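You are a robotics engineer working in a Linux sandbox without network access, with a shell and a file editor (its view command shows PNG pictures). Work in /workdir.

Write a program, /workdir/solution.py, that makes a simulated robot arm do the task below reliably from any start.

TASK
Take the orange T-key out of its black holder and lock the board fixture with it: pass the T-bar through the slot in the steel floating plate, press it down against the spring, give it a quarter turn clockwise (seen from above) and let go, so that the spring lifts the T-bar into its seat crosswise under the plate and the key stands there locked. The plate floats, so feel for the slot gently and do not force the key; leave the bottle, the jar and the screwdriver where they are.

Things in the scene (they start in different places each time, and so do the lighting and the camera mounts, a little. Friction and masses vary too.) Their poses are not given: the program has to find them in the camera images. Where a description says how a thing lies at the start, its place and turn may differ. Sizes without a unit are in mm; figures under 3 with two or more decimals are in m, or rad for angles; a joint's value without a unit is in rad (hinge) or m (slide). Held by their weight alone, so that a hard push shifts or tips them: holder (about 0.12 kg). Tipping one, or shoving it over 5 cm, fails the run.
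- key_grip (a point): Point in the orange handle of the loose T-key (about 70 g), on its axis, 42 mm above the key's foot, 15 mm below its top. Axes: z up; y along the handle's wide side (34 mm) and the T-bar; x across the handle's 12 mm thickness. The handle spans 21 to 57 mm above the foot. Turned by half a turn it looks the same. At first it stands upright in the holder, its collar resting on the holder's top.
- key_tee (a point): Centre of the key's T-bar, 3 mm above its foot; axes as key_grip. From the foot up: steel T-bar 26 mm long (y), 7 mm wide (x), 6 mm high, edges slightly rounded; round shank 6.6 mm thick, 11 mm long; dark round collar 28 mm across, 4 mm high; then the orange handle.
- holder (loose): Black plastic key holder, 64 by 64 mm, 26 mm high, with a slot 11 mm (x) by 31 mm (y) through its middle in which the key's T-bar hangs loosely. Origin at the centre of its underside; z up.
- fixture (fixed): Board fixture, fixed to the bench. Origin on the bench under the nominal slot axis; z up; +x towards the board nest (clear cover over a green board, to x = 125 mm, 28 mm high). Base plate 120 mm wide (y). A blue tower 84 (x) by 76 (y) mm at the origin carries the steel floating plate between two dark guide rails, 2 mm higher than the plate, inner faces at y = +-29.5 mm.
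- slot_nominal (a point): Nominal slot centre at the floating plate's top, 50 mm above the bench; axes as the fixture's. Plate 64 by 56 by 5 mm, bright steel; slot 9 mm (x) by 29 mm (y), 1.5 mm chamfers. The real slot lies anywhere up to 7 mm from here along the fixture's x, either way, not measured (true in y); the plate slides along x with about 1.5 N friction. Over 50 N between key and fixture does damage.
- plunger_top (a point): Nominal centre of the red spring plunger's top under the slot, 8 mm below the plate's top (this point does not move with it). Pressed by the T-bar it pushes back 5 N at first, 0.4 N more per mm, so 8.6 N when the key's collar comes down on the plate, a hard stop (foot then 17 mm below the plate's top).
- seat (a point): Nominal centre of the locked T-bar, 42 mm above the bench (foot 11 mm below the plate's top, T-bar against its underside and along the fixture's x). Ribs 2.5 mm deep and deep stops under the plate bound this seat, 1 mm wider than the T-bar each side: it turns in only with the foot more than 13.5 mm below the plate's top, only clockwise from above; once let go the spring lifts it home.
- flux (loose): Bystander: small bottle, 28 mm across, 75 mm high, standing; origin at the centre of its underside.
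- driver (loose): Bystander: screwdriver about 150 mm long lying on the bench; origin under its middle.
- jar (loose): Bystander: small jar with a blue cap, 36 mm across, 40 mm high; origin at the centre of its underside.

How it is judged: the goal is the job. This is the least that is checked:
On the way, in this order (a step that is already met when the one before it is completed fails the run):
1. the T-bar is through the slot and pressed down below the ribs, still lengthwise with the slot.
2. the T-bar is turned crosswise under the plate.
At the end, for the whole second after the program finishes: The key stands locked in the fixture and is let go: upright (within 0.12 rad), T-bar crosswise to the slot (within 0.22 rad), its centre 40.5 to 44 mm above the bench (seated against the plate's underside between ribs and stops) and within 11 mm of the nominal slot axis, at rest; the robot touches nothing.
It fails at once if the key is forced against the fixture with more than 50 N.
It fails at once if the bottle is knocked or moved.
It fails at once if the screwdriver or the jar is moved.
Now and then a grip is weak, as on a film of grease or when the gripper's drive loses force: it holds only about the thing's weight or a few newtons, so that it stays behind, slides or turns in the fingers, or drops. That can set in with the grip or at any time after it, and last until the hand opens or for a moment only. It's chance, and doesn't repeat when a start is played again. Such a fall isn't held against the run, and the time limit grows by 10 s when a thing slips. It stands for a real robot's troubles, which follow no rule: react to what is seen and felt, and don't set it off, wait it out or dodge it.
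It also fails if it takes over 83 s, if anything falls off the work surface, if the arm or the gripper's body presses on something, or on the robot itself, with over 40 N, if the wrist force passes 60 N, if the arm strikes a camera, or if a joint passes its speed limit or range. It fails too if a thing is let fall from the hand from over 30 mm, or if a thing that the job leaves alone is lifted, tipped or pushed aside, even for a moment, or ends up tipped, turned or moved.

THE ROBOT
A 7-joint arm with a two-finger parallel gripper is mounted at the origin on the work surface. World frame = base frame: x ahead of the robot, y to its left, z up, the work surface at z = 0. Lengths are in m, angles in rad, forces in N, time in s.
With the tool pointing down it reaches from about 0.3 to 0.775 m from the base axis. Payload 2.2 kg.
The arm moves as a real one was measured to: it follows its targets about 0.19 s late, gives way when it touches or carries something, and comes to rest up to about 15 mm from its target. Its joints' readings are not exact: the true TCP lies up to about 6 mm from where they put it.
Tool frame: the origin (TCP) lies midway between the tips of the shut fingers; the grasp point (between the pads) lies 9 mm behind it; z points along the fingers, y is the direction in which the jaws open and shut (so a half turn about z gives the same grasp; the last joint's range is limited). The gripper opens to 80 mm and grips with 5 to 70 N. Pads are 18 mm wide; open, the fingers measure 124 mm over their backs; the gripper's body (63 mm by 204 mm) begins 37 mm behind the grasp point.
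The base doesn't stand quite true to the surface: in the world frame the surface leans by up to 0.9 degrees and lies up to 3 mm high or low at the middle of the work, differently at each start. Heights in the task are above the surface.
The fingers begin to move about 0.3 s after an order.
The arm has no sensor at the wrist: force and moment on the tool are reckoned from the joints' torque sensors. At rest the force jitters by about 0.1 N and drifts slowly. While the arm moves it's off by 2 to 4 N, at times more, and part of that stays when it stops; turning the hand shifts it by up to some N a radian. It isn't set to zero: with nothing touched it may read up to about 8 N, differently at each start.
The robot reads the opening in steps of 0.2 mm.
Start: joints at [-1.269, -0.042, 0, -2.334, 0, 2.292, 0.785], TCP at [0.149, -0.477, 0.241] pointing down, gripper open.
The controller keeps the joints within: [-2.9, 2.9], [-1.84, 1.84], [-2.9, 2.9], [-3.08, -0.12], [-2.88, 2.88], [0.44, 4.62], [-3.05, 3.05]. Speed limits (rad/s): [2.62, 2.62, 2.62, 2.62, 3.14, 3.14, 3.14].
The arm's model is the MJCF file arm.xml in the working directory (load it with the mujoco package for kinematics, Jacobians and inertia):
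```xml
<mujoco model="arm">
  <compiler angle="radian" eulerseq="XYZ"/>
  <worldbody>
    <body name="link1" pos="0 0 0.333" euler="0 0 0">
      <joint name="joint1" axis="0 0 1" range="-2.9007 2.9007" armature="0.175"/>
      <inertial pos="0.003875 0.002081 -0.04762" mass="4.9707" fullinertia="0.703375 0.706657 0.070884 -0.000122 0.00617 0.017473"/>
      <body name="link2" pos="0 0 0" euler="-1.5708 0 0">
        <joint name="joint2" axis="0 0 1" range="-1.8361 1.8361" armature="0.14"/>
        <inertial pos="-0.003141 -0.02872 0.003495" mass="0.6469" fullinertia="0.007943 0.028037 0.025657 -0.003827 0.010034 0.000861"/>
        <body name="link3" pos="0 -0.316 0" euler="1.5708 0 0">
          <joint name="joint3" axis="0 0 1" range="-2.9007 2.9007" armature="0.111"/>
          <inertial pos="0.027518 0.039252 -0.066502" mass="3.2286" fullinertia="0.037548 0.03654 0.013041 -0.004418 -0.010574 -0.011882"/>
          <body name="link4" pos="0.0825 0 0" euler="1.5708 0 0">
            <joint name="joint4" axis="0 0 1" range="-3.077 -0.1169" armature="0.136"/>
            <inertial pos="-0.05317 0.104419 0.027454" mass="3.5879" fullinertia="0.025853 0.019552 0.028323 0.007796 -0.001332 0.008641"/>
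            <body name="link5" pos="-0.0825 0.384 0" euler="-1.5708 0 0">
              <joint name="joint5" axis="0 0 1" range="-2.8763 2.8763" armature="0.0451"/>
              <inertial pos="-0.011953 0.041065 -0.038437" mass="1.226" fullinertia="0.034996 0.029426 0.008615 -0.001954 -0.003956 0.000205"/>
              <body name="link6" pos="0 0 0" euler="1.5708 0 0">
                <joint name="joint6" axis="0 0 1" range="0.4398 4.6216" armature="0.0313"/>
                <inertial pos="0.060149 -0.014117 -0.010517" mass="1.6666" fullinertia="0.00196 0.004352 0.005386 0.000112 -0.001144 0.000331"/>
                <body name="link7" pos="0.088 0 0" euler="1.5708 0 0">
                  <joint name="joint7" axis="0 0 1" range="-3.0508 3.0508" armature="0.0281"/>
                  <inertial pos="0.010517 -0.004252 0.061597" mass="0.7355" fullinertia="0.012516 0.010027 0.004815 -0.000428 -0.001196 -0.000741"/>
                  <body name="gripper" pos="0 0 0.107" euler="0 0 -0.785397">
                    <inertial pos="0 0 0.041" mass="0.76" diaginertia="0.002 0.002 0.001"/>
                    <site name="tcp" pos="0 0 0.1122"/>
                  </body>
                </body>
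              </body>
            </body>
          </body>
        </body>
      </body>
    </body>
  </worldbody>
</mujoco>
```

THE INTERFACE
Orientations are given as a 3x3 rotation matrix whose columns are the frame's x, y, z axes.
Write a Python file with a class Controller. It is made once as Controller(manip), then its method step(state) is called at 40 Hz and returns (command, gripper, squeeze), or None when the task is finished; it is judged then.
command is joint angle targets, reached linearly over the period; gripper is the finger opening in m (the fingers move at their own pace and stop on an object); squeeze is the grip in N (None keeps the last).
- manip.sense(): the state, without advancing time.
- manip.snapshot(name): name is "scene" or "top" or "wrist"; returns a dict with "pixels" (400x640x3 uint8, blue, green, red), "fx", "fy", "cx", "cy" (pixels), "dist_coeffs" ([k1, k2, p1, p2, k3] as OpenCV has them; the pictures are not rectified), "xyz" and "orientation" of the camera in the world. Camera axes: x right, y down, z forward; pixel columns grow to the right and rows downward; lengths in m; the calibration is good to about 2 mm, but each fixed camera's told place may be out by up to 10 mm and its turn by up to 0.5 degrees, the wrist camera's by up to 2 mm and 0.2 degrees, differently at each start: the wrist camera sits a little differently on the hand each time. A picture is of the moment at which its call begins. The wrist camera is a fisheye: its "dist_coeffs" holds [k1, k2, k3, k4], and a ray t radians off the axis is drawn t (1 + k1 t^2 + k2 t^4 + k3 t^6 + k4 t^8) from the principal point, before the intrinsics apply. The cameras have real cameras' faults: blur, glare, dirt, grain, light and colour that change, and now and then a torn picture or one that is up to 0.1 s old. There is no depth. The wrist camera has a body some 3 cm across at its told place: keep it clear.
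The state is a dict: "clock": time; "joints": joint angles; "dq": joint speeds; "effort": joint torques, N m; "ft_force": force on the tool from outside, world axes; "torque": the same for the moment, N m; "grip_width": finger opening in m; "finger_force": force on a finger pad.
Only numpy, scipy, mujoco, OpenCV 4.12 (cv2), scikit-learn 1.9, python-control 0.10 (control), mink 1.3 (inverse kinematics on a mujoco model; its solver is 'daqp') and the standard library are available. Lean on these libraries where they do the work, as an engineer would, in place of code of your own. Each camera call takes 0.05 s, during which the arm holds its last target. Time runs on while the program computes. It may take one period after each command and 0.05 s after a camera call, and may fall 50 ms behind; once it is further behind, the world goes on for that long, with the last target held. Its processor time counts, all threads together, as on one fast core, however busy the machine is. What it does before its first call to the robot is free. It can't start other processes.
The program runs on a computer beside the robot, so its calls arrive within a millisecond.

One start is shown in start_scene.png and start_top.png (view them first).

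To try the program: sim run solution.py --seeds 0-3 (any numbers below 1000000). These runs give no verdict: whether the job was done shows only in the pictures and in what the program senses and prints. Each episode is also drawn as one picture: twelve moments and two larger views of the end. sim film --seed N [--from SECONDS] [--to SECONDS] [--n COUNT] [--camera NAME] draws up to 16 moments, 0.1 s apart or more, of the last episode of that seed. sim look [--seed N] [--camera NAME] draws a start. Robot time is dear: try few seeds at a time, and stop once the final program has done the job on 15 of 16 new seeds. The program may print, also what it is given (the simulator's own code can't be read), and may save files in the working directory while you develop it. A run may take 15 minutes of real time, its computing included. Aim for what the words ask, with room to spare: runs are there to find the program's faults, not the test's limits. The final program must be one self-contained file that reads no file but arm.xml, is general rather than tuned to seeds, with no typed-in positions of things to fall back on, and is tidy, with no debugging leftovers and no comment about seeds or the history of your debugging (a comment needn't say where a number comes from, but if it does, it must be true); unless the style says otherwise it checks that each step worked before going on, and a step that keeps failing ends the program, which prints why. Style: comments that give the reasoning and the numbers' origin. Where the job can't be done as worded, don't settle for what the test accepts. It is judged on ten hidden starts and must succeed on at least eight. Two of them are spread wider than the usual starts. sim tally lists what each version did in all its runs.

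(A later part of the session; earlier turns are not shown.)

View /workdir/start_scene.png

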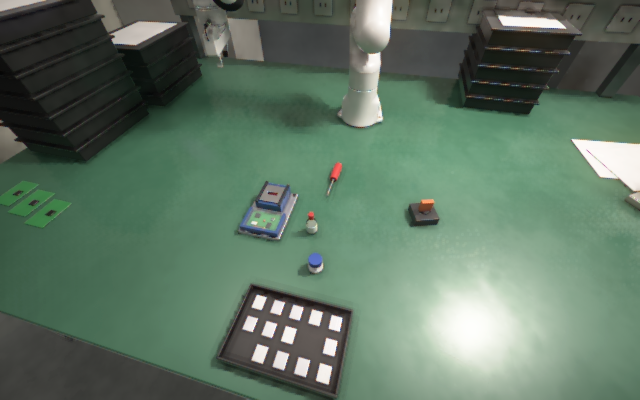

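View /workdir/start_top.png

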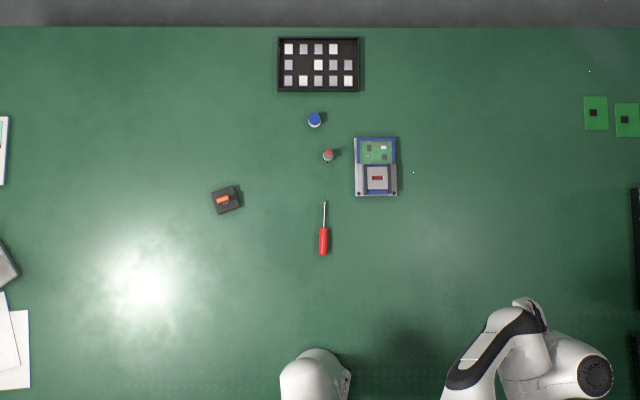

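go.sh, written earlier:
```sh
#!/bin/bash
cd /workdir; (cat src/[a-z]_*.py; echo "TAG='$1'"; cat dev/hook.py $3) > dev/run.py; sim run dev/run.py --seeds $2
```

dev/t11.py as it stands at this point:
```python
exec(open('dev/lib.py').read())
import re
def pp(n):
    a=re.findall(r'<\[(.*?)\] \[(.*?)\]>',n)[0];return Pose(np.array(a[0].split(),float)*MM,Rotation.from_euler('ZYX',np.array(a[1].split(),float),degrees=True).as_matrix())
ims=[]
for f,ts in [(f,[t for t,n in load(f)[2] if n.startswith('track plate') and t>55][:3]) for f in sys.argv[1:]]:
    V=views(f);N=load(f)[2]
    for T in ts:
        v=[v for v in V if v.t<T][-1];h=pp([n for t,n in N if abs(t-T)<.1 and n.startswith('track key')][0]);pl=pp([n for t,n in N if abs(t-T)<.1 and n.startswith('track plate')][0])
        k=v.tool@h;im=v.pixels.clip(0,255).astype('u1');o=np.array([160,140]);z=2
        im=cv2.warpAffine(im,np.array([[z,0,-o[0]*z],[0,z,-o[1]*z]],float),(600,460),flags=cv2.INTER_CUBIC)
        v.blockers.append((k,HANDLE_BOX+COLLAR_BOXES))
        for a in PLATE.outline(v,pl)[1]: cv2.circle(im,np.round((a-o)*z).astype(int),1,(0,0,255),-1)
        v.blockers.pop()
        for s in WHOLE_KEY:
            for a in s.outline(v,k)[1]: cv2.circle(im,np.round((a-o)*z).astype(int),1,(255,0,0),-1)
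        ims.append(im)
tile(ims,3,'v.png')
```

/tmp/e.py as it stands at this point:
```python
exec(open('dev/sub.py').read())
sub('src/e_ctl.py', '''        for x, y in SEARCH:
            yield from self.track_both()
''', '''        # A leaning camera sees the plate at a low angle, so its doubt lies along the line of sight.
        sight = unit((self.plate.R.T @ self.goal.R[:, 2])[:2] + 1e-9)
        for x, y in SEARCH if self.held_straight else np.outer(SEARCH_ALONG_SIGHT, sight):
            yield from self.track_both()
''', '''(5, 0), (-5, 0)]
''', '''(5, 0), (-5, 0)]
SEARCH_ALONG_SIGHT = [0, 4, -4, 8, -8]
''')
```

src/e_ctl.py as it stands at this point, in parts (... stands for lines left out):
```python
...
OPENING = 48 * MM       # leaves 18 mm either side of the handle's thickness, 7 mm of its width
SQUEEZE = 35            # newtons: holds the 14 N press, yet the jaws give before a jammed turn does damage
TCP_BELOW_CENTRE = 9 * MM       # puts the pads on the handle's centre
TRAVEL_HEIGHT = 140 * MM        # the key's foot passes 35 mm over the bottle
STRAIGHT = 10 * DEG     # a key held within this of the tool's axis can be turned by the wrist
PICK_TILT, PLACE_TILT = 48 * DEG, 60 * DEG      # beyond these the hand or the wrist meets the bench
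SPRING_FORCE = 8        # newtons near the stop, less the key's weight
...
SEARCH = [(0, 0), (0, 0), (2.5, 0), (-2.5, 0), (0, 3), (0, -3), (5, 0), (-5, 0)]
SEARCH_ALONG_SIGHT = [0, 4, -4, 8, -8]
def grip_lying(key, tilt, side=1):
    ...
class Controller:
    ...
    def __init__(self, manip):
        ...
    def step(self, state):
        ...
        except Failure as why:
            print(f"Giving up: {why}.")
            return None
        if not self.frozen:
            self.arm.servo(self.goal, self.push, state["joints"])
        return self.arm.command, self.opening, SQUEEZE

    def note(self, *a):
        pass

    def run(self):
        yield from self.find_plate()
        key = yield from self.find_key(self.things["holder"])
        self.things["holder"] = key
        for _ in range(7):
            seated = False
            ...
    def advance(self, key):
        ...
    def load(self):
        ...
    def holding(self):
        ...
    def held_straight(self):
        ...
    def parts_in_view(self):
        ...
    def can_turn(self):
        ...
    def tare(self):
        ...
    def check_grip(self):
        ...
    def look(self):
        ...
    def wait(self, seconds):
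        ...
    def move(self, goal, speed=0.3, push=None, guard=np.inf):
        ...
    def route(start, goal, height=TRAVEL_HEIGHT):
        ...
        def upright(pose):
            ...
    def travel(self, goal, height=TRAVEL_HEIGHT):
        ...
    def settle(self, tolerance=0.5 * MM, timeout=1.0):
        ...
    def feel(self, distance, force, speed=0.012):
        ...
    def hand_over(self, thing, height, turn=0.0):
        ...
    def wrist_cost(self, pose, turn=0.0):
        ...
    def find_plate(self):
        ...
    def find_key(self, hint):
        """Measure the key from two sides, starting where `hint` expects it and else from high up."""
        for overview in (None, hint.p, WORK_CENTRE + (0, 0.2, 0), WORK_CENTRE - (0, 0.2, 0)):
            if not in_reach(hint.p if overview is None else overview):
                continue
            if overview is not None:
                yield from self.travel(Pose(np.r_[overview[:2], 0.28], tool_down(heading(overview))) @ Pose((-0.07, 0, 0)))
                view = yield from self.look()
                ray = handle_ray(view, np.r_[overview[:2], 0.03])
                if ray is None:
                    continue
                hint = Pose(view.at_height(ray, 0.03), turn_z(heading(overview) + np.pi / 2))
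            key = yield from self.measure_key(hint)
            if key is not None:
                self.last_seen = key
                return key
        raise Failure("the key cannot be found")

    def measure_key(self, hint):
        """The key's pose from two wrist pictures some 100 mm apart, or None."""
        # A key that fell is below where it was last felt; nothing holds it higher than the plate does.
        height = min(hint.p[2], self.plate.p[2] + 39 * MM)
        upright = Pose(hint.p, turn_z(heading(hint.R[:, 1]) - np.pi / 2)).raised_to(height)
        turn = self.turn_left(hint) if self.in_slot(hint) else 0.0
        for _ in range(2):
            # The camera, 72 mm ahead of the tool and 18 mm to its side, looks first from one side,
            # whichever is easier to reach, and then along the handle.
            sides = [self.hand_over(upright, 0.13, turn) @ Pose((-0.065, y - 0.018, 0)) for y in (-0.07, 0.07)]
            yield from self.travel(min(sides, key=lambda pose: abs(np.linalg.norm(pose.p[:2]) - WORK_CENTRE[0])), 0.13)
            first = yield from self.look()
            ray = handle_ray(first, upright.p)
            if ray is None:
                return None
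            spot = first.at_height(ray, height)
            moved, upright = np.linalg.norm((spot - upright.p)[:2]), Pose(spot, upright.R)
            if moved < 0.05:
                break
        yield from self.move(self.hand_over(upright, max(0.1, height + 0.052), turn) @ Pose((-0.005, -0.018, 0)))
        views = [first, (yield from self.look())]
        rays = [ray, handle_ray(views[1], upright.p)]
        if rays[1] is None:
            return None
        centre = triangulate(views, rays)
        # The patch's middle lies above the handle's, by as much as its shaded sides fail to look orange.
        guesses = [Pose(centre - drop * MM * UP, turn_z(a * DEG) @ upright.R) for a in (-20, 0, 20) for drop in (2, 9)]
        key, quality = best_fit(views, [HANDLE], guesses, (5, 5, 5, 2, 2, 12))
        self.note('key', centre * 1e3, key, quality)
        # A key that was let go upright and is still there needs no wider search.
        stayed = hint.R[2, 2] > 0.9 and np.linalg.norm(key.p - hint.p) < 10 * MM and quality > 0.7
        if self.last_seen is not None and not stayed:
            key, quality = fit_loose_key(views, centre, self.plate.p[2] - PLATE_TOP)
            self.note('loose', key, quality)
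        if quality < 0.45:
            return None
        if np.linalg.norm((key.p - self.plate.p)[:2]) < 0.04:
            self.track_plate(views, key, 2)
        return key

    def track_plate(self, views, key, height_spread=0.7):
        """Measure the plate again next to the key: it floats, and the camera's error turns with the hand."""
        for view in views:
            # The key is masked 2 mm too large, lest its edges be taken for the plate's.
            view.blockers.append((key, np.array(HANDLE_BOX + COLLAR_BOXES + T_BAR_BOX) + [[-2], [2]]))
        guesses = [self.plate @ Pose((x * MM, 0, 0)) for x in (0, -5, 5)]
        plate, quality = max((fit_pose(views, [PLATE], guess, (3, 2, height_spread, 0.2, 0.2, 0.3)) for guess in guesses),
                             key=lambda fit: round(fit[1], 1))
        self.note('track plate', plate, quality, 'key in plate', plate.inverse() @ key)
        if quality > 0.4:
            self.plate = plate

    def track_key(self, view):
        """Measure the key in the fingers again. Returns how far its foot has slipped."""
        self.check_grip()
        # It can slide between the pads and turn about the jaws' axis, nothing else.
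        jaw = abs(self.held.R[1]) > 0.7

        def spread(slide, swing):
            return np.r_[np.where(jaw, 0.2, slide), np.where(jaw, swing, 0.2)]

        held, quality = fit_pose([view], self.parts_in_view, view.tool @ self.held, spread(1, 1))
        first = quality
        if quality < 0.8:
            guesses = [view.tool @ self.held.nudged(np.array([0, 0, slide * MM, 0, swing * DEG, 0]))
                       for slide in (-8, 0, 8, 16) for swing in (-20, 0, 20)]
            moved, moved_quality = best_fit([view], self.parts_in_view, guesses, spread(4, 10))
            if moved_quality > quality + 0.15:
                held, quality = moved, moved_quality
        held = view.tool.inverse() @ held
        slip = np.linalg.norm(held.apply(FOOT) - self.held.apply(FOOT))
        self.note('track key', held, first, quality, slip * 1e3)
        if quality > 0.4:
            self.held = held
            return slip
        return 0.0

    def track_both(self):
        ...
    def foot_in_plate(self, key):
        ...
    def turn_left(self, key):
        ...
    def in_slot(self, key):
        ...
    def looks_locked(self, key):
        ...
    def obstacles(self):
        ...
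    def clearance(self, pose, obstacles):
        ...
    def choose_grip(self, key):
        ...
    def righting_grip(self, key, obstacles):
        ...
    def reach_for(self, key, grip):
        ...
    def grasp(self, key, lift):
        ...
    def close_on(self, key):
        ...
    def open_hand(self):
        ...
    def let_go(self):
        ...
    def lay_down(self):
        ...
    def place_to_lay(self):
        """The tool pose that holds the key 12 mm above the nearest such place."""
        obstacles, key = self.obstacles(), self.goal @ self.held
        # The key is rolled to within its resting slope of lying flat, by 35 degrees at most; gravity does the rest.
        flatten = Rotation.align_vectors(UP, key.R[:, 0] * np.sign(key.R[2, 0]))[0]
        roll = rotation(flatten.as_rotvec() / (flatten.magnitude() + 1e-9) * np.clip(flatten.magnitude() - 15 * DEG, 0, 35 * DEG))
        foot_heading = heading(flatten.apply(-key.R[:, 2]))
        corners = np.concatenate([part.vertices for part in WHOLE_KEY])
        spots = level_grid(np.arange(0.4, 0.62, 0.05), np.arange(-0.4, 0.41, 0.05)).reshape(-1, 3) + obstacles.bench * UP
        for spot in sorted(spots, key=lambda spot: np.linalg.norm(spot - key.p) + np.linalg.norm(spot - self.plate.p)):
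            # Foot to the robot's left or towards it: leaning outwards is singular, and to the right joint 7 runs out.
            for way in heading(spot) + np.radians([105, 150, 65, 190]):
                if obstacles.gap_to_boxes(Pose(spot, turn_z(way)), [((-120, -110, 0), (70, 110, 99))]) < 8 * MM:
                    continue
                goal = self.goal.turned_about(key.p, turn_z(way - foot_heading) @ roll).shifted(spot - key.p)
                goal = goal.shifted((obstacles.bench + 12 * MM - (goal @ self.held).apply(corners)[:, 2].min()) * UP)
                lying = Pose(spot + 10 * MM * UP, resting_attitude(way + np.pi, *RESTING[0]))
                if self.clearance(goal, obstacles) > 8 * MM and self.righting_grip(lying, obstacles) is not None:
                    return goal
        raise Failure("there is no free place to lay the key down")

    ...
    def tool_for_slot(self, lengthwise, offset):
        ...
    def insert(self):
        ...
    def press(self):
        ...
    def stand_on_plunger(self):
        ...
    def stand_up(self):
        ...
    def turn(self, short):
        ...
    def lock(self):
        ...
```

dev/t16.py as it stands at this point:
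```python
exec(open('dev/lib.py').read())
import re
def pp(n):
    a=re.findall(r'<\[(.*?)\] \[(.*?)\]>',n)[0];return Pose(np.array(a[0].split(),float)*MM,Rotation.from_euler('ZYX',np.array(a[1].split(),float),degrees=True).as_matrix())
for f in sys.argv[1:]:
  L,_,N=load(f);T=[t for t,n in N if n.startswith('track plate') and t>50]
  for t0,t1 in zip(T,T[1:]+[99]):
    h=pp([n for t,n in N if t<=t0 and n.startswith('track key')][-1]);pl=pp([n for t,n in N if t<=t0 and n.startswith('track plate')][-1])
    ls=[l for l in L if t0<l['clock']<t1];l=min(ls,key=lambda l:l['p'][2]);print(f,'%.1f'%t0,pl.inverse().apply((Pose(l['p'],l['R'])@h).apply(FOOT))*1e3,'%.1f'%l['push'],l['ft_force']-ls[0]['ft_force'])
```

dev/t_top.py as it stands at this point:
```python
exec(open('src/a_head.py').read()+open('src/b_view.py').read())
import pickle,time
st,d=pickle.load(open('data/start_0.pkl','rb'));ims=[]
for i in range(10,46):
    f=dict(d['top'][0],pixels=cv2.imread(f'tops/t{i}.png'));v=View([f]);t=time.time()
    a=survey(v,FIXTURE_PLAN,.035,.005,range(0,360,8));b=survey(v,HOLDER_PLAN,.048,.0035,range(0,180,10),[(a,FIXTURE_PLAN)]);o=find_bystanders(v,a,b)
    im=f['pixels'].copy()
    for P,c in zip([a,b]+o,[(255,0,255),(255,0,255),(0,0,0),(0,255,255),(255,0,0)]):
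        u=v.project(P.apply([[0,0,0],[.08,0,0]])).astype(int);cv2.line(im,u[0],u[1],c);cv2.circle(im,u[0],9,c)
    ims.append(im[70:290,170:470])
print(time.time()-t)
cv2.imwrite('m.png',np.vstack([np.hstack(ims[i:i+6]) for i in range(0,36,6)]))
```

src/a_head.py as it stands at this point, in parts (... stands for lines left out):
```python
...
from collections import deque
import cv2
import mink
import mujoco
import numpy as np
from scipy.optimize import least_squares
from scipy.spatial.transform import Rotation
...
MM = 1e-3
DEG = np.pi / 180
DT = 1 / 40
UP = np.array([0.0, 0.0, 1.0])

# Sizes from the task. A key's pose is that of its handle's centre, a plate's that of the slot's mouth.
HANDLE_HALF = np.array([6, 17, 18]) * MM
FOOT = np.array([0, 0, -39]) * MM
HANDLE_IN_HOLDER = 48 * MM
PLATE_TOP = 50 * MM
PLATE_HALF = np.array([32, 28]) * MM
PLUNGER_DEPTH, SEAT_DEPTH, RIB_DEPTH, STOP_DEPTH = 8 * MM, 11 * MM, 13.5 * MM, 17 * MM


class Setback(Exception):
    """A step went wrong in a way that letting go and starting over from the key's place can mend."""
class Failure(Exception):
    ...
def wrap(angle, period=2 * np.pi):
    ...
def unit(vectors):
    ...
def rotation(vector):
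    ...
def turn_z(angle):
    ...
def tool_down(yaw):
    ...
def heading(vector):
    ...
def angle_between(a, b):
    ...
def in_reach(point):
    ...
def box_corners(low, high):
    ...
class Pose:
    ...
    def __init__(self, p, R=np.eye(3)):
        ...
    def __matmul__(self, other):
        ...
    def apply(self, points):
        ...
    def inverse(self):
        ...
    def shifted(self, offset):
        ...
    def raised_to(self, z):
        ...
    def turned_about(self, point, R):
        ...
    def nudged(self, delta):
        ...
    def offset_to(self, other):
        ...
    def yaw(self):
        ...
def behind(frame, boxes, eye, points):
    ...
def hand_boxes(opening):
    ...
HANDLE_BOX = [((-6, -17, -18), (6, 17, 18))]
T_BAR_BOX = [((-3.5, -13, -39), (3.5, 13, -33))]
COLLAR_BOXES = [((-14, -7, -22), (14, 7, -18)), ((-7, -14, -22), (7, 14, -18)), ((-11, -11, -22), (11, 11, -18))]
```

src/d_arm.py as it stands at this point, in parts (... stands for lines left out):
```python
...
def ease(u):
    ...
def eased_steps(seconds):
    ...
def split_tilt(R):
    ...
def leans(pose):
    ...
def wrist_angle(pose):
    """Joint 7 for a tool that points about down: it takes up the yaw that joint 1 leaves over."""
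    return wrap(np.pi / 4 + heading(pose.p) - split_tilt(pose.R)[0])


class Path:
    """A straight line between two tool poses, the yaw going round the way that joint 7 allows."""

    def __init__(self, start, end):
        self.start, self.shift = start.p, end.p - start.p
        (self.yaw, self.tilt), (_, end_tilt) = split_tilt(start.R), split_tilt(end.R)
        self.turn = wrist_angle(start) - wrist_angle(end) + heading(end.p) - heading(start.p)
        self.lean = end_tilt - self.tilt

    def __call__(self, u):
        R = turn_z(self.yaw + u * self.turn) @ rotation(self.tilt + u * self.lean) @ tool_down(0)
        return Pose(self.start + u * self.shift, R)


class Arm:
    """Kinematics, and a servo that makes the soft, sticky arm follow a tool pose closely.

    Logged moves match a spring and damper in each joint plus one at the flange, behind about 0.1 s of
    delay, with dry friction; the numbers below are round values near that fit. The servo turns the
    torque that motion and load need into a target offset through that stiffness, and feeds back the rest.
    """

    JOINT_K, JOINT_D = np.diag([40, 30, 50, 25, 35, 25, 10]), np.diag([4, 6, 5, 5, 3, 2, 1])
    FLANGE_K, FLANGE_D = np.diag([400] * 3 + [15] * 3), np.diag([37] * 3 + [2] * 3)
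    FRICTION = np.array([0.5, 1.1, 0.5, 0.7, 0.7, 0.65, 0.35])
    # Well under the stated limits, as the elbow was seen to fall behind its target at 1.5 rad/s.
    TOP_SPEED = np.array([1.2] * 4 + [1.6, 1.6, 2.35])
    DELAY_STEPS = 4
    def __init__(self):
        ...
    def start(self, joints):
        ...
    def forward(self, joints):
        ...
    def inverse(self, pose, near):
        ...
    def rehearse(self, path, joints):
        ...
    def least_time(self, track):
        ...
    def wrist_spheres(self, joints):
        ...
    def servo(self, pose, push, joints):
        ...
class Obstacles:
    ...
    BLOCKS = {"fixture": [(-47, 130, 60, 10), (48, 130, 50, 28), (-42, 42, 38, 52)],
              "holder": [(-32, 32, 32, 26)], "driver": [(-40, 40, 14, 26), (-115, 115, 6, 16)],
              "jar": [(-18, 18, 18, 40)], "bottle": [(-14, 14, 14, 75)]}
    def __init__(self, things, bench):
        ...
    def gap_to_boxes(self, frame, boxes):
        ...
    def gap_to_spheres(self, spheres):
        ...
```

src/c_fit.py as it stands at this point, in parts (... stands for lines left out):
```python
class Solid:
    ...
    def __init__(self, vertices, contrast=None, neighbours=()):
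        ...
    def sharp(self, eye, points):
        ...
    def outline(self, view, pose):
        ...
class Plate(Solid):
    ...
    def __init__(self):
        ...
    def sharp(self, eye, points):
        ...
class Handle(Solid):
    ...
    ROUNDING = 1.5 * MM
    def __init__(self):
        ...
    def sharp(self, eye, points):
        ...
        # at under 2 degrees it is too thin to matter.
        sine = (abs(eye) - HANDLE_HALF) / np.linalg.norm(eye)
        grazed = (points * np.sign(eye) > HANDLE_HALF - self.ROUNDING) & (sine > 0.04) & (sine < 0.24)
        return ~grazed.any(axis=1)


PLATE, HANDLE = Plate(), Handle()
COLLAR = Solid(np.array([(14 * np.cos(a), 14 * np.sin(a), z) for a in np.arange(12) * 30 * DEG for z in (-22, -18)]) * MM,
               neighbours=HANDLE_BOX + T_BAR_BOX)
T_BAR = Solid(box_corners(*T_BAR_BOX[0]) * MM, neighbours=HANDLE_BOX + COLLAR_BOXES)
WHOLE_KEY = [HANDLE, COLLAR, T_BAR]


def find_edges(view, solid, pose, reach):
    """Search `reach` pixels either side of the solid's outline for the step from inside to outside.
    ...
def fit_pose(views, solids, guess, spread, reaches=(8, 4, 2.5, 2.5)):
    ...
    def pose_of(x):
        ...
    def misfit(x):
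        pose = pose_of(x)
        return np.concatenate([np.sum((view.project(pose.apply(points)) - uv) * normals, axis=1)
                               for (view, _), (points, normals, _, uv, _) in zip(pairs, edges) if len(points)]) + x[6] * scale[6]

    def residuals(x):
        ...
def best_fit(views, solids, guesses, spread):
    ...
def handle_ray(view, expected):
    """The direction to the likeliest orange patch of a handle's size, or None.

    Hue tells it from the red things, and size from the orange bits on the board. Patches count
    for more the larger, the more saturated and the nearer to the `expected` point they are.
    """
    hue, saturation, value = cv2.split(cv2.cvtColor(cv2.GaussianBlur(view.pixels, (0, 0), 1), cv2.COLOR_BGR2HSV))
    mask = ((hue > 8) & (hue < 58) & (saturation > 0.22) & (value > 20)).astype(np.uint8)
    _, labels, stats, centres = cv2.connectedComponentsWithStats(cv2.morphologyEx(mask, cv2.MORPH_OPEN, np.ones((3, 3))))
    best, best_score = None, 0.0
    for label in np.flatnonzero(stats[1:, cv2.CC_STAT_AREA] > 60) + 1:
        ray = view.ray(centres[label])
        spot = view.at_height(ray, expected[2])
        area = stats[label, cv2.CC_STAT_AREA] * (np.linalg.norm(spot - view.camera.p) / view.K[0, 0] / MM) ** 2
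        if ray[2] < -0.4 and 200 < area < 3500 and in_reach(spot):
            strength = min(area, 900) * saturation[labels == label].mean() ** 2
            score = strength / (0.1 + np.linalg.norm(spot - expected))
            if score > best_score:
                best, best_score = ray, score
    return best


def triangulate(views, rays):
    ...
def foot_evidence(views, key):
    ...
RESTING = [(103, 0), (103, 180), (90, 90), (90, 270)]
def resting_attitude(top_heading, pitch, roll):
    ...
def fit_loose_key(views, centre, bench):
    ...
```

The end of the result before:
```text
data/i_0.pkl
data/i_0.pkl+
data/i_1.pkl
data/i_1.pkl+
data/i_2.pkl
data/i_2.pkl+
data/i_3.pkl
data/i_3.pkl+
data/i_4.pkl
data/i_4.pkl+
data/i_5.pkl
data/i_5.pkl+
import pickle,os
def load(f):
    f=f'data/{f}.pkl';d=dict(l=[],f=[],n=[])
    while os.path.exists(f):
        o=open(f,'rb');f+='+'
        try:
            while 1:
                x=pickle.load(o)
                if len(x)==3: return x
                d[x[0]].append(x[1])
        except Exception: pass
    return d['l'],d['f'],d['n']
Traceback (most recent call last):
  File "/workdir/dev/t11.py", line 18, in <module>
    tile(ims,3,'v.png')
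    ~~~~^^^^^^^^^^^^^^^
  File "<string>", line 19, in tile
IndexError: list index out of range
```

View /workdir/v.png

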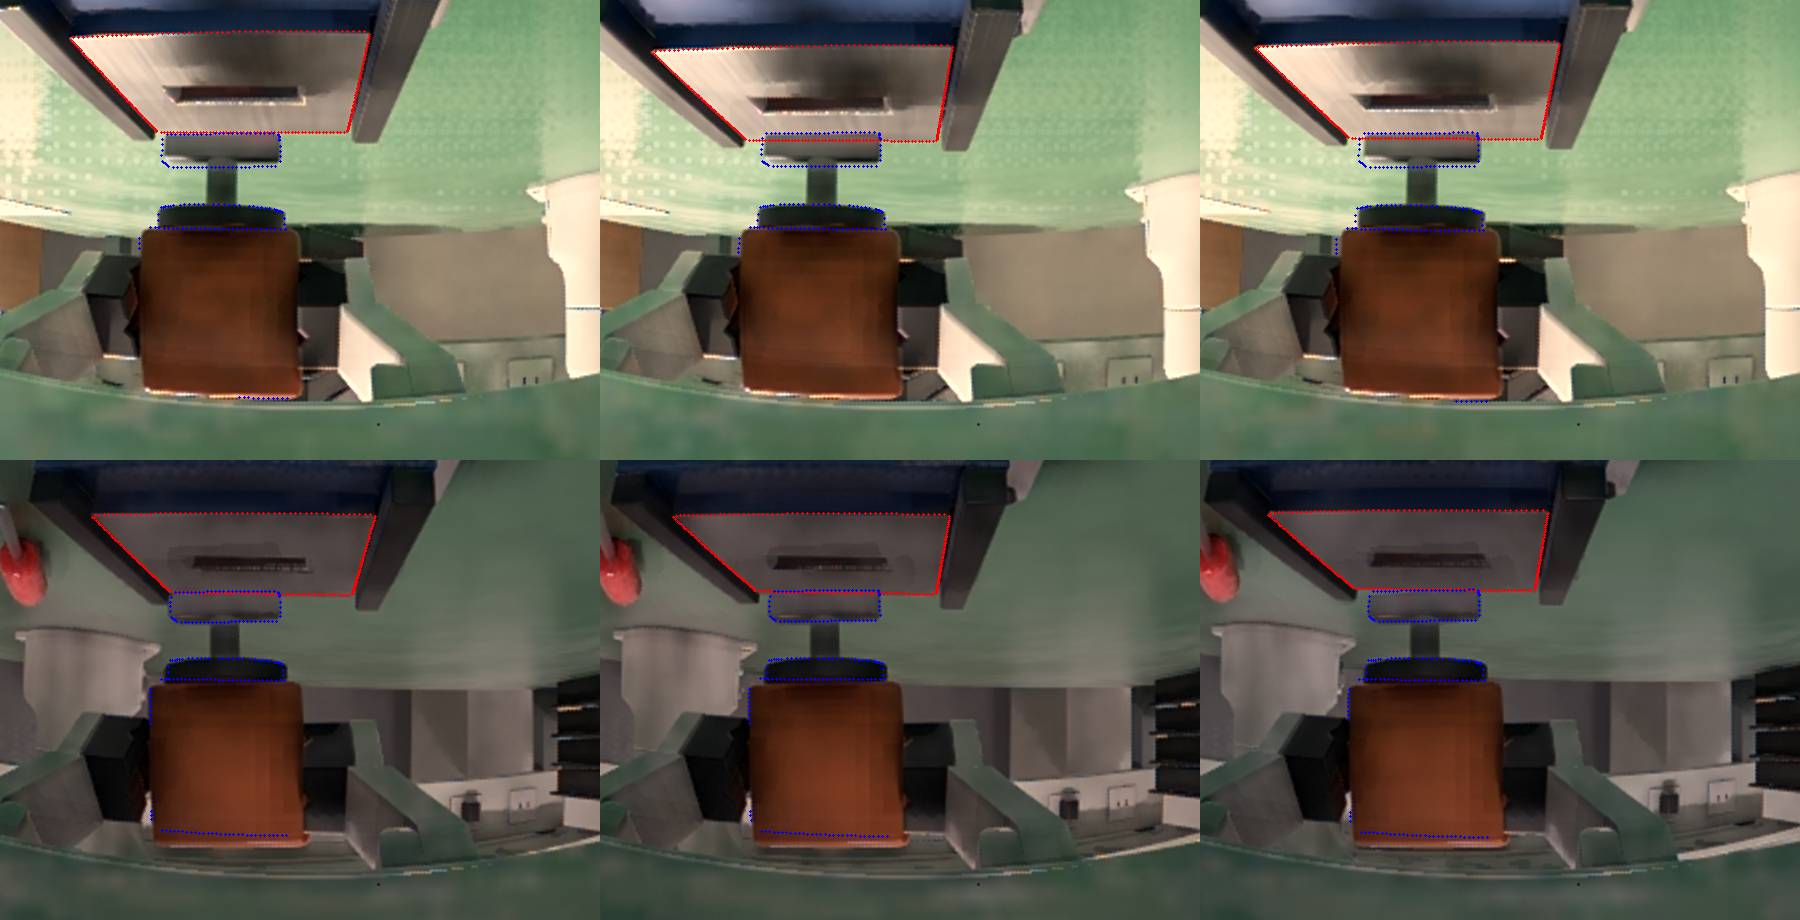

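```bash
cd /workdir; python dev/t11.py j_1; cat > dev/t17.py <<'E'
exec(open('dev/lib.py').read())
for f in sys.argv[1:]:
    for t,n in load(f)[2]:
        if t>45 and (n.startswith('track') or n.startswith('held')): print(f,'%.1f'%t,n[:150])
E
python dev/t17.py i_3 i_4 i_5 | head -60
```

View /workdir/v.png

```text
i_3 49.5 held <[-3.84 -2.32 -2.63] [-179.95  -52.83  179.15]> 0.7309
i_3 50.8 track key <[-3.82 -2.26 -2.76] [-179.94  -52.26  179.02]> 0.6576 0.6576 0.2801
i_3 59.2 track key <[-3.15 -1.87 -3.47] [-179.92  -53.56  179.12]> 0.7414 0.7414 1.92
i_3 60.4 track key <[-2.65 -1.67 -4.05] [-179.94  -53.86  179.19]> 0.7512 0.7512 0.9984
i_3 60.4 track plate <[491.88 179.16  48.  ] [-20.02   0.26  -0.84]> 0.8652 key in plate <[-0.13  2.03 49.54] [-179.91    0.58   -0.79]>
i_3 63.7 track key <[-2.2  -1.5  -4.71] [-179.96  -53.92  179.23]> 0.7665 0.7665 0.8604
i_3 63.7 track plate <[491.91 179.17  48.05] [-20.06   0.27  -0.94]> 0.8537 key in plate <[ 0.36 -1.41 46.78] [-179.95    0.35   -0.9 ]>
i_3 67.6 track key <[-1.91 -1.48 -5.09] [179.99 -54.11 179.28]> 0.8326 0.8326 0.6042
i_3 67.6 track plate <[491.83 179.06  47.97] [-20.05   0.29  -1.02]> 0.8488 key in plate <[-0.39 -0.43 46.93] [-179.97    0.47   -0.99]>
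i_3 71.0 track key <[-1.85 -1.34 -5.15] [179.97 -53.98 179.28]> 0.8026 0.8026 0.1359
i_3 71.0 track plate <[492.06 179.1   48.11] [-20.02   0.3   -1.08]> 0.8544 key in plate <[ 1.66 -1.62 47.67] [-179.98    0.11   -1.07]>
i_3 74.4 track key <[-1.89 -1.35 -4.9 ] [179.92 -54.15 179.34]> 0.8419 0.8419 0.1545
i_3 74.4 track plate <[492.07 179.19  48.17] [-20.04   0.29  -1.15]> 0.849 key in plate <[-3.19 -0.85 48.02] [179.99   0.49  -1.24]>
i_3 78.0 track key <[-1.77 -1.34 -5.17] [179.87 -54.11 179.37]> 0.8273 0.8273 0.261
i_3 78.0 track plate <[492.42 179.03  48.27] [-19.95   0.29  -1.21]> 0.8505 key in plate <[-1.02  2.04 47.7 ] [179.97   0.24  -1.17]>
i_3 81.0 track key <[-1.75 -1.33 -5.16] [179.82 -54.13 179.42]> 0.8412 0.8412 0.03105
i_3 81.0 track plate <[492.17 179.    48.13] [-19.97   0.3   -1.22]> 0.8537 key in plate <[-0.32 -3.81 48.05] [-179.98    0.42   -1.26]>
i_4 64.1 held <[-10.59  -3.05   4.77] [179.91 -53.08 179.77]> 0.5099
i_4 65.3 track key <[-11.22  -2.89   5.7 ] [179.91 -52.29 179.74]> 0.5214 0.5214 1.662
i_4 71.8 track key <[-6.21 -2.66  5.88] [179.86 -55.74 179.58]> 0.336 0.6931 6.614
i_4 73.1 track key <[-6.14 -2.47  5.86] [179.8  -55.74 179.51]> 0.6324 0.6324 0.1283
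i_4 73.1 track plate <[ 530.9  -136.46   54.4 ] [15.11  0.06 -1.32]> 0.8621 key in plate <[-1.11  3.98 46.97] [-179.98    0.26   -1.51]>
i_4 76.4 track key <[-5.73 -2.3   5.34] [179.78 -56.3  179.43]> 0.6814 0.6814 1.054
i_4 76.4 track plate <[ 530.76 -136.52   54.36] [15.    0.14 -1.44]> 0.8684 key in plate <[ 0.46 -0.97 47.25] [-179.93    0.72   -1.57]>
i_4 80.5 track key <[-5.54 -2.22  4.95] [179.77 -56.4  179.36]> 0.6885 0.6885 0.5014
i_4 80.5 track plate <[ 530.7  -136.5    54.37] [14.95  0.22 -1.53]> 0.8594 key in plate <[-0.41 -1.44 47.58] [-179.87    0.19   -1.57]>
i_4 84.5 track key <[-5.51 -2.09  4.8 ] [179.73 -56.12 179.28]> 0.6381 0.6381 0.1017
i_4 84.5 track plate <[ 530.79 -136.45   54.43] [14.91  0.26 -1.61]> 0.8733 key in plate <[ 1.65 -0.95 47.48] [179.98  -0.09  -1.77]>
i_4 88.2 track key <[-5.39 -2.    4.54] [179.68 -56.35 179.21]> 0.6322 0.6322 0.4566
i_4 88.2 track plate <[ 530.55 -136.51   54.28] [14.9   0.32 -1.66]> 0.8788 key in plate <[-2.45 -1.19 48.97] [179.89   0.66  -1.84]>
i_4 92.3 track key <[-5.19 -2.02  4.35] [179.66 -56.49 179.13]> 0.6715 0.6715 0.3746
i_4 92.3 track plate <[ 530.56 -136.54   54.47] [14.97  0.37 -1.73]> 0.8597 key in plate <[-0.75  2.04 47.45] [179.87   0.42  -1.87]>
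i_5 46.9 held <[ 2.89 -0.98 -8.66] [-90.05   0.05 139.03]> 1
i_5 47.9 track key <[ 3.02 -1.03 -8.87] [-90.07   0.07 138.83]> 1 1 0.378
i_5 56.8 track key <[ 3.79 -0.87 -9.53] [-90.05   0.1  138.06]> 0.8681 0.8681 1.548
i_5 57.9 track key <[ 4.13 -0.75 -9.6 ] [-90.03   0.12 137.69]> 0.8927 0.8927 0.5918
i_5 57.9 track plate <[ 541.41 -288.82   51.9 ] [ 9.28  0.05 -0.28]> 0.8786 key in plate <[-0.8   0.05 45.47] [179.89   0.13  -0.74]>
i_5 61.1 track key <[ 4.2  -0.7  -9.72] [-90.03   0.13 137.46]> 0.8942 0.8942 0.2927
i_5 61.1 track plate <[ 541.56 -288.93   51.92] [ 9.34  0.13 -0.2 ]> 0.7668 key in plate <[ 0.59 -0.09 30.65] [179.99   0.37  -0.52]>
i_5 67.8 track plate <[ 540.1  -288.71   51.09] [ 9.21  0.13 -0.17]> 0.9871 key in plate <[ 0.6  -0.44 27.52] [179.63  -1.05   1.64]>
i_5 70.9 held <[-0.62 -1.2  -8.9 ] [ -90.02    0.06 -178.48]> 0.9473
i_5 73.2 track key <[-0.62 -1.19 -8.98] [ -90.01    0.07 -179.05]> 0.8477 0.8477 0.4009
i_5 73.2 track plate <[ 540.25 -288.05   50.6 ] [ 9.28  0.12 -0.17]> 1 key in plate <[-0.43 -1.97 19.03] [179.56   0.11   0.8 ]>
i_5 75.9 track key <[-0.97 -1.14 -9.02] [ -89.99    0.07 -179.37]> 0.9463 0.9463 0.1466
i_5 75.9 track plate <[ 540.31 -288.39   50.34] [ 9.27  0.13 -0.18]> 0.9733 key in plate <[ 0.15  1.25 19.42] [101.98  -0.21   0.47]>
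```

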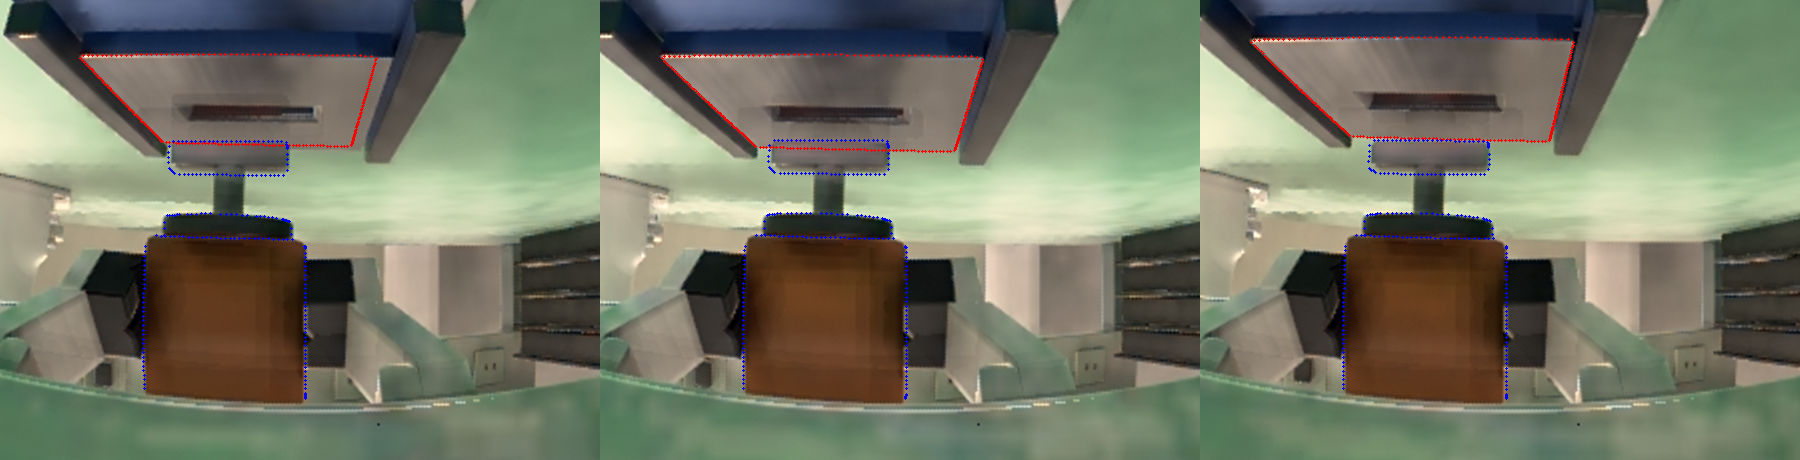

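```bash
cd /workdir; cat > /tmp/e.py <<'E'
exec(open('dev/sub.py').read())
sub('src/e_ctl.py', '''    def track_plate(self, views, key, height_spread=0.7):''','''    def track_plate(self, views, key, height_spread):''',
'''        guesses = [self.plate @ Pose((x * MM, 0, 0)) for x in (0, -5, 5)]
''', '''        # With the hand leaning, the arm's errors are others than those with which it was first measured.
        offsets = [(0, 0), (-5, 0), (5, 0)] + [(0, -4), (0, 4)] * bool(leans(views[-1].tool))
        guesses = [self.plate @ Pose((x * MM, y * MM, 0)) for x, y in offsets]
''')
E
python /tmp/e.py; cat > dev/t18.py <<'E'
exec(open('dev/lib.py').read())
import re
def pp(n):
    a=re.findall(r'<\[(.*?)\] \[(.*?)\]>',n)[0];return Pose(np.array(a[0].split(),float)*MM,Rotation.from_euler('ZYX',np.array(a[1].split(),float),degrees=True).as_matrix())
for f in sys.argv[1:]:
    V=views(f);N=load(f)[2]
    T=[t for t,n in N if n.startswith('track plate') and t>50][0]
    v=[v for v in V if v.t<T][-1];h=pp([n for t,n in N if abs(t-T)<.1 and n.startswith('track key')][0])
    c=Controller(None);c.plate=pp([n for t,n in N if n.startswith('plate2')][0]);c.note=lambda *a:print(a[2],show(a[1]))
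    c.track_plate([v],v.tool@h,2.5)
E
python dev/t18.py j_1 i_3 i_4 i_5
```

```text
0.8677293539087672 [ 517.74 -239.82   53.86] [15.6   0.13 -1.05]
0.8652488231338263 [491.88 179.16  48.  ] [-20.02   0.26  -0.84]
0.8621420098288426 [ 530.9  -136.46   54.4 ] [15.11  0.07 -1.32]
0.878631983189624 [ 541.41 -288.82   51.9 ] [ 9.29  0.04 -0.28]
```

```bash
cd /workdir; cat > /tmp/e.py <<'E'
exec(open('dev/sub.py').read())
sub('src/a_head.py','HANDLE_IN_HOLDER = 48 * MM\n','')
sub('src/e_ctl.py','        first = quality\n','',"'track key', held, first, quality","'track key', held, quality",
 'from two wrist pictures some 100 mm apart, or None','from two wrist pictures taken from different sides, or None')
sub('src/d_arm.py','# Well under the stated limits, as the elbow was seen to fall behind its target at 1.5 rad/s.','# Well under the stated limits, as the elbow falls behind its target from about 1.5 rad/s.')
E
python /tmp/e.py; cat > dev/build.py <<'E'
import glob,re
s='\n\n'.join(open(f).read().strip('\n')+'\n' for f in sorted(glob.glob('src/[a-z]_*.py')))
s=s.replace("    def note(self, *a):\n        pass\n\n","")
s=re.sub(r'^ *self\.note\(.*\n','',s,flags=re.M)
open('solution.py','w').write(s)
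E
python dev/build.py; python -m py_compile solution.py; awk 'length>120{print FILENAME":"FNR": "length}' src/*.py; python -m pyflakes solution.py 2>&1 | head; python - <<'E'
import re,collections
s=open('/workdir/solution.py').read()
c=collections.Counter(re.findall(r'[A-Za-z_]\w*',re.sub(r'""".*?"""|#[^\n]*','',s,flags=re.S)))
print([k for k,v in c.items() if v==1])
E
grep -n -i "note\|debug\|seed" solution.py
```

```text
src/c_fit.py:68: 122
src/c_fit.py:111: 129
src/c_fit.py:143: 121
src/e_ctl.py:278: 123
src/e_ctl.py:338: 122
src/e_ctl.py:544: 130
src/e_ctl.py:547: 121
['collections', 'numpy', 'optimize', 'spatial', 'setNumThreads', 'keepdims', 'from_rotvec', 'arccos', '__matmul__', 'xyz', 'orientation', 'fx', 'cx', 'fy', 'cy', 'dist_coeffs', 'fisheye', 'projectPoints', 'undistortPoints', 'ravel', 'all', 'remap', 'INTER_LINEAR', 'full', 'minMaxLoc', 'matchTemplate', 'TM_CCOEFF_NORMED', 'convexHull', 'returnPoints', 'repeat', 'any', 'multiply', 'log1p', 'method', 'lm', 'xtol', 'ftol', 'max_nfev', 'split', 'cvtColor', 'COLOR_BGR2HSV', 'connectedComponentsWithStats', 'morphologyEx', 'MORPH_OPEN', 'flatnonzero', 'list', 'log', 'ZYZ', 'yz', 'degrees', 'as_quat', '__call__', 'MjModel', 'from_xml_path', 'xml', 'MjData', 'Configuration', 'FrameTask', 'tcp', 'site', 'position_cost', 'orientation_cost', 'ConfigurationLimit', 'min_distance_from_limits', 'extend', 'qpos', 'mj_forward', 'site_xpos', 'site_xmat', 'update', 'SE3', 'from_rotation_and_translation', 'SO3', 'solve_ik', 'daqp', 'integrate_inplace', 'q', 'link6', 'link7', 'mj_jacBody', 'id', 'mj_jacSite', 'mj_mulM', 'jnt_range', 'c_', 'Controller', 'ft_force', 'StopIteration', 'Giving', 'up', 'clock', 'was', 'time', 'seven', 'stop', 'wrist', 'inf', 'out', 'of', 'met', 'staticmethod', 'dq', 'scene', 'lies', 'without', 'touching', 'gripping', 'again', 'stays', 'did', 'close', 'handle', 'open', 'place', 'lay', 'leaning', 'missed', 'jams', 'while', 'turning', 'slides', 'so', 'caught', 'rib']
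```

```bash
cd /workdir; cat > /tmp/e.py <<'E'
exec(open('dev/sub.py').read())
sub('src/c_fit.py','''COLLAR = Solid(np.array([(14 * np.cos(a), 14 * np.sin(a), z) for a in np.arange(12) * 30 * DEG for z in (-22, -18)]) * MM,
               neighbours=HANDLE_BOX + T_BAR_BOX)''','''COLLAR_RIMS = [(14 * np.cos(a), 14 * np.sin(a), z) for a in np.arange(12) * 30 * DEG for z in (-22, -18)]
COLLAR = Solid(np.array(COLLAR_RIMS) * MM, neighbours=HANDLE_BOX + T_BAR_BOX)''',
'''        return np.concatenate([np.sum((view.project(pose.apply(points)) - uv) * normals, axis=1)
                               for (view, _), (points, normals, _, uv, _) in zip(pairs, edges) if len(points)]) + x[6] * scale[6]''',
'''        gaps = [np.sum((view.project(pose.apply(points)) - uv) * normals, axis=1)
                for (view, _), (points, normals, _, uv, _) in zip(pairs, edges) if len(points)]
        return np.concatenate(gaps) + x[6] * scale[6]''',
'''    _, labels, stats, centres = cv2.connectedComponentsWithStats(cv2.morphologyEx(mask, cv2.MORPH_OPEN, np.ones((3, 3))))''',
'''    mask = cv2.morphologyEx(mask, cv2.MORPH_OPEN, np.ones((3, 3)))
    _, labels, stats, centres = cv2.connectedComponentsWithStats(mask)''')
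sub('src/e_ctl.py','''                yield from self.travel(Pose(np.r_[overview[:2], 0.28], tool_down(heading(overview))) @ Pose((-0.07, 0, 0)))
''','''                high_up = Pose(np.r_[overview[:2], 0.28], tool_down(heading(overview)))
                yield from self.travel(high_up @ Pose((-0.07, 0, 0)))
''','''        plate, quality = max((fit_pose(views, [PLATE], guess, (3, 2, height_spread, 0.2, 0.2, 0.3)) for guess in guesses),
                             key=lambda fit: round(fit[1], 1))
''','''        fits = [fit_pose(views, [PLATE], guess, (3, 2, height_spread, 0.2, 0.2, 0.3)) for guess in guesses]
        plate, quality = max(fits, key=lambda fit: round(fit[1], 1))
''','''        roll = rotation(flatten.as_rotvec() / (flatten.magnitude() + 1e-9) * np.clip(flatten.magnitude() - 15 * DEG, 0, 35 * DEG))
''','''        angle = np.clip(flatten.magnitude() - 15 * DEG, 0, 35 * DEG)
        roll = rotation(flatten.as_rotvec() / (flatten.magnitude() + 1e-9) * angle)
''','''        spots = level_grid(np.arange(0.4, 0.62, 0.05), np.arange(-0.4, 0.41, 0.05)).reshape(-1, 3) + obstacles.bench * UP
''','''        spots = level_grid(np.arange(0.4, 0.62, 0.05), np.arange(-0.4, 0.41, 0.05)).reshape(-1, 3)
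        spots[:, 2] = obstacles.bench
''')
E
python /tmp/e.py; python dev/build.py; awk 'length>120{print FILENAME":"FNR": "length}' solution.py; rm -f data/k_*; echo "MODES=['drop']" > dev/modes.py; dev/go.sh k 43,44 "dev/inj.py dev/modes.py" 2>&1 | cut -c1-150
```

```text
seed 43: stopped at 83.00 s: out of time (83.0 s, 4.28 s of it while the program computed)
  peaks (forces smoothed over 0.04 s; joint_speed as a share of its limit): {'wrist_N': 14.14, 'joint_speed': 0.67}
  printed:
    data/k_0.pkl
    MODE drop
    3.3 plate1 0.7631 <[ 514.44 -236.15   52.06] [15.44 -0.05 -0.13]> 1
    4.6 plate2 <[ 515.27 -235.82   51.36] [15.58  0.07 -0.92]> 0.8316
    8.5 key [480.41 192.66  49.55] <[480.44 192.73  47.88] [144.48   0.82  -0.95]> 0.9398
    11.5 closed <[-0.25 -0.11 -8.82] [-90.03  -0.81 179.05]> 0.01172 34.91
    11.5 held <[-0.73 -0.49 -8.61] [-90.11   0.   179.44]> 1
    12.5 track key <[-0.72 -0.5  -8.42] [-90.14  -0.02 179.83]> 1 0.3196
    drop at 13.78271367626996
    Setback: the key has left the fingers.
    20.8 key [539.38 102.26  10.38] <[546.74  95.08   2.2 ] [137.45  -0.64   5.39]> 0.5412
    20.8 loose <[538.86 102.69   9.83] [-132.35   75.95  179.48]> 0.9557
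    20.8 tilt 48 104 -0.7964
    20.8 rooms [10.   10.    5.86  5.86 10.   10.    5.86  5.86  7.09  7.09]
    25.2 relook [-2.85 -3.71  2.54] 0.7854
    27.3 closed <[ 0.37 -0.07 -7.11] [ -0.1  -75.92   0.1 ]> 0.03394 12.63
    27.3 held <[-1.94 -0.43 -4.28] [ -0.02 -77.44   0.36]> 0.8335
    The grip is weak; gripping again.
    29.0 closed <[ 0.23  0.11 -7.13] [ -0.05 -75.94   0.05]> 0.03394 1.534
    29.0 held <[-2.16 -0.35 -4.31] [  0.22 -77.61   0.01]> 0.8344
    The grip is weak; gripping again.
    30.8 closed <[ 0.04 -0.05 -7.27] [ -0.08 -75.96   0.1 ]> 0.03373 34.98
    30.8 held <[-2.2  -0.53 -4.66] [ -0.12 -77.41   0.76]> 0.8298
    31.7 track key <[-2.27 -0.52 -4.56] [ -0.2  -77.52   0.94]> 0.8194 0.1931
    32.3 tilt 48 103 37.47
    41.9 key [603.52 152.1   13.18] <[610.07 150.72  -0.41] [-27.03   7.12   1.04]> 0.4574
    41.9 loose <[602.83 151.94  10.88] [ 166.08   77.59 -177.84]> 1
    41.9 tilt 48 102.4 35.98
    47.4 relook [-5.35 -4.41 -0.  ] 0.8747
    50.5 closed <[-4.66 -0.02 -4.84] [-179.96  -54.36  179.97]> 0.03373 34.93
    50.5 held <[-3.19 -0.26 -5.85] [-179.96  -53.7  -179.61]> 0.6589
    51.7 track key <[-3.16 -0.24 -6.06] [-179.96  -53.3  -179.51]> 0.6428 0.1572
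    52.5 slot rooms {0: np.float64(0.012574699965685932), 3.141592653589793: np.float64(0.01191828982601607)}
    60.3 track key <[-3.66 -0.08 -4.63] [-179.95  -53.81 -179.43]> 0.7438 1.21
    61.5 track key <[-3.78 -0.17 -4.23] [-179.94  -54.1  -179.37]> 0.7487 0.2496
    61.5 track plate <[ 515.12 -235.05   49.3 ] [15.65  0.   -0.77]> 0.8684 key in plate <[ 0.42 -1.43 51.22] [-0.04  0.24  0.78]>
    65.2 track key <[-4.47 -0.42 -3.7 ] [-179.93  -53.7  -179.62]> 0.5966 1.204
    65.2 track plate <[ 513.91 -234.86   49.18] [15.53  0.02 -0.72]> 0.6956 key in plate <[ 2.18 -0.76 30.88] [ 0.   -0.34  0.53]>
    72.4 key [ 513.06 -235.55   86.5 ] <[ 513.07 -235.06   83.43] [14.47  0.83 -1.26]> 0.8604
    72.4 track plate <[ 514.12 -235.39   53.98] [15.45  0.   -0.74]> 0.9933 key in plate <[-0.93  0.22 29.45] [-0.97  0.83 -0.52]>
    75.5 closed <[ 0.05 -0.22 -8.57] [ 90.    -0.83 178.76]> 0.01172 34.72
    75.5 held <[-0.78 -0.34 -8.76] [ 90.02   0.13 178.87]> 1
    76.9 9 N [ -0.4   -1.32 -18.7 ] 7.769
    77.0 14 N [ -0.33  -1.35 -18.6 ] 7.936
    77.8 track key <[-0.65 -0.28 -8.8 ] [ 90.04   0.19 179.25]> 1 0.3992
    77.8 track plate <[ 513.96 -235.1    53.02] [15.56 -0.01 -0.75]> 1 key in plate <[-0.51 -1.14 21.45] [-1.12 -0.31 -0.13]>
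    80.5 track key <[-0.61 -0.29 -8.89] [ 90.     0.23 179.12]> 1 0.09529
    80.5 track plate <[ 514.59 -237.36   53.15] [15.58 -0.01 -0.76]> 1 key in plate <[-0.32  2.33 21.91] [-77.95   0.47  -0.7 ]>
seed 44: stopped at 83.00 s: out of time (83.0 s, 4.98 s of it while the program computed)
  peaks (forces smoothed over 0.04 s; joint_speed as a share of its limit): {'wrist_N': 9.56, 'joint_speed': 0.67}
  printed:
    data/k_1.pkl
    MODE drop
    3.4 plate1 0.7133 <[ 463.66 -279.72   51.65] [21.47 -0.04 -0.14]> 1
    4.8 plate2 <[ 465.   -279.06   50.83] [21.6   0.09 -1.11]> 0.7407
    8.9 key [427.36 152.65  44.35] <[427.92 151.76  42.88] [177.55  -0.46   0.42]> 0.9125
    11.9 closed <[ 0.09 -0.25 -8.92] [ -90.      0.46 -179.58]> 0.01172 34.93
    11.9 held <[ 0.54 -1.5  -9.01] [ -89.97   -0.11 -179.42]> 1
    12.9 track key <[ 0.52 -1.49 -9.05] [ -89.96   -0.13 -179.16]> 1 0.213
    drop at 14.995775226576772
    Setback: the key has left the fingers.
    24.2 key [ 430.62 -145.56   26.6 ] <[ 430.15 -145.54   18.35] [26.37 -0.25 -0.02]> 0.9905
    24.2 loose <[ 429.29 -146.16   17.22] [ 27.01   0.64 -90.35]> 1
    24.2 tilt 48 90.35 -1000
    24.2 tilt 43 90.35 -1000
    24.2 tilt 38 90.35 -1000
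    24.2 tilt 33 90.35 -1000
    24.2 rooms [   10.      10.      -5.95    10.      10.      10.     -20.85    10.   -1000.      10.  ]
    27.9 relook [-0.14 -0.25 -0.76] 0.6891
    30.2 closed <[-0.12  0.17 -8.81] [-90.     0.    89.64]> 0.01172 34.86
    30.2 held <[-0.69 -1.45 -8.25] [-89.98   0.01  89.68]> 1
    31.2 track key <[-0.74 -1.45 -8.26] [-89.97   0.01  89.74]> 1 0.06507
    31.7 tilt 48 103 -1000
    31.7 tilt 43 103 -1000
    31.7 tilt 48 103 -1000
    31.7 tilt 43 103 -1000
    31.7 tilt 48 103 44.31
    45.9 key [553.66 143.1    9.71] <[542.9  143.46  -0.73] [-3.68  0.42 -2.05]> 0.7805
    45.9 loose <[553.33 142.41   6.77] [ 175.46   77.27 -179.58]> 0.9949
    45.9 tilt 48 102.7 31.88
    51.3 relook [-1.25 -6.11 -2.98] 0.7157
    54.5 closed <[-4.52 -0.01 -4.92] [179.99 -54.7  179.99]> 0.03394 34.59
    54.5 held <[-2.59 -1.78 -5.54] [-179.88  -52.8  -179.19]> 0.6692
    56.0 track key <[-2.63 -1.71 -5.7 ] [-179.82  -52.34 -179.2 ]> 0.6995 0.2666
    56.7 slot rooms {0: np.float64(0.013403673522187251), 3.141592653589793: np.float64(0.012211621711849495)}
    66.1 track key <[-2.2  -1.54 -6.06] [-179.8   -52.86 -179.  ]> 0.6787 0.9597
    67.3 track key <[-1.84 -1.46 -6.44] [-179.79  -53.34 -178.93]> 0.6842 0.8548
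    67.3 track plate <[ 466.83 -279.64   51.07] [21.67 -0.04 -1.1 ]> 0.9557 key in plate <[-1.98  0.63 48.51] [-0.06  0.49  1.16]>
    The T-bar missed the slot.
    70.3 track key <[-1.62 -1.53 -6.7 ] [-179.78  -53.44 -178.86]> 0.691 0.414
    70.3 track plate <[ 467.09 -279.34   50.87] [21.73 -0.18 -1.04]> 0.9609 key in plate <[-1.68 -1.13 47.88] [-0.22  0.43  1.01]>
    The T-bar missed the slot.
    73.7 track key <[-1.71 -1.58 -6.63] [-179.8  -53.4 -178.8]> 0.6833 0.1412
    73.7 track plate <[ 467.15 -279.44   50.92] [21.76 -0.3  -1.  ]> 0.9708 key in plate <[ 3.9  -0.25 47.38] [-0.16  0.56  0.98]>
    The T-bar missed the slot.
    76.8 track key <[-1.71 -1.45 -6.48] [-179.78  -53.52 -178.73]> 0.6956 0.2098
    76.8 track plate <[ 466.97 -279.42   51.03] [21.83 -0.38 -0.99]> 0.9705 key in plate <[-3.5  -0.22 47.89] [-0.1   0.57  1.01]>
    The T-bar missed the slot.
    80.2 track key <[-1.35 -1.53 -6.89] [-179.82  -53.96 -178.71]> 0.6658 0.847
    80.2 track plate <[ 466.91 -279.55   51.07] [21.82 -0.44 -0.95]> 0.9564 key in plate <[ 7.34 -0.39 47.46] [-0.12  1.16  0.83]>
    The T-bar missed the slot.
seed 43 drawn, picture: /workdir/pics/film_41_43.png
seed 44 drawn, picture: /workdir/pics/film_41_44.png
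2 run
```

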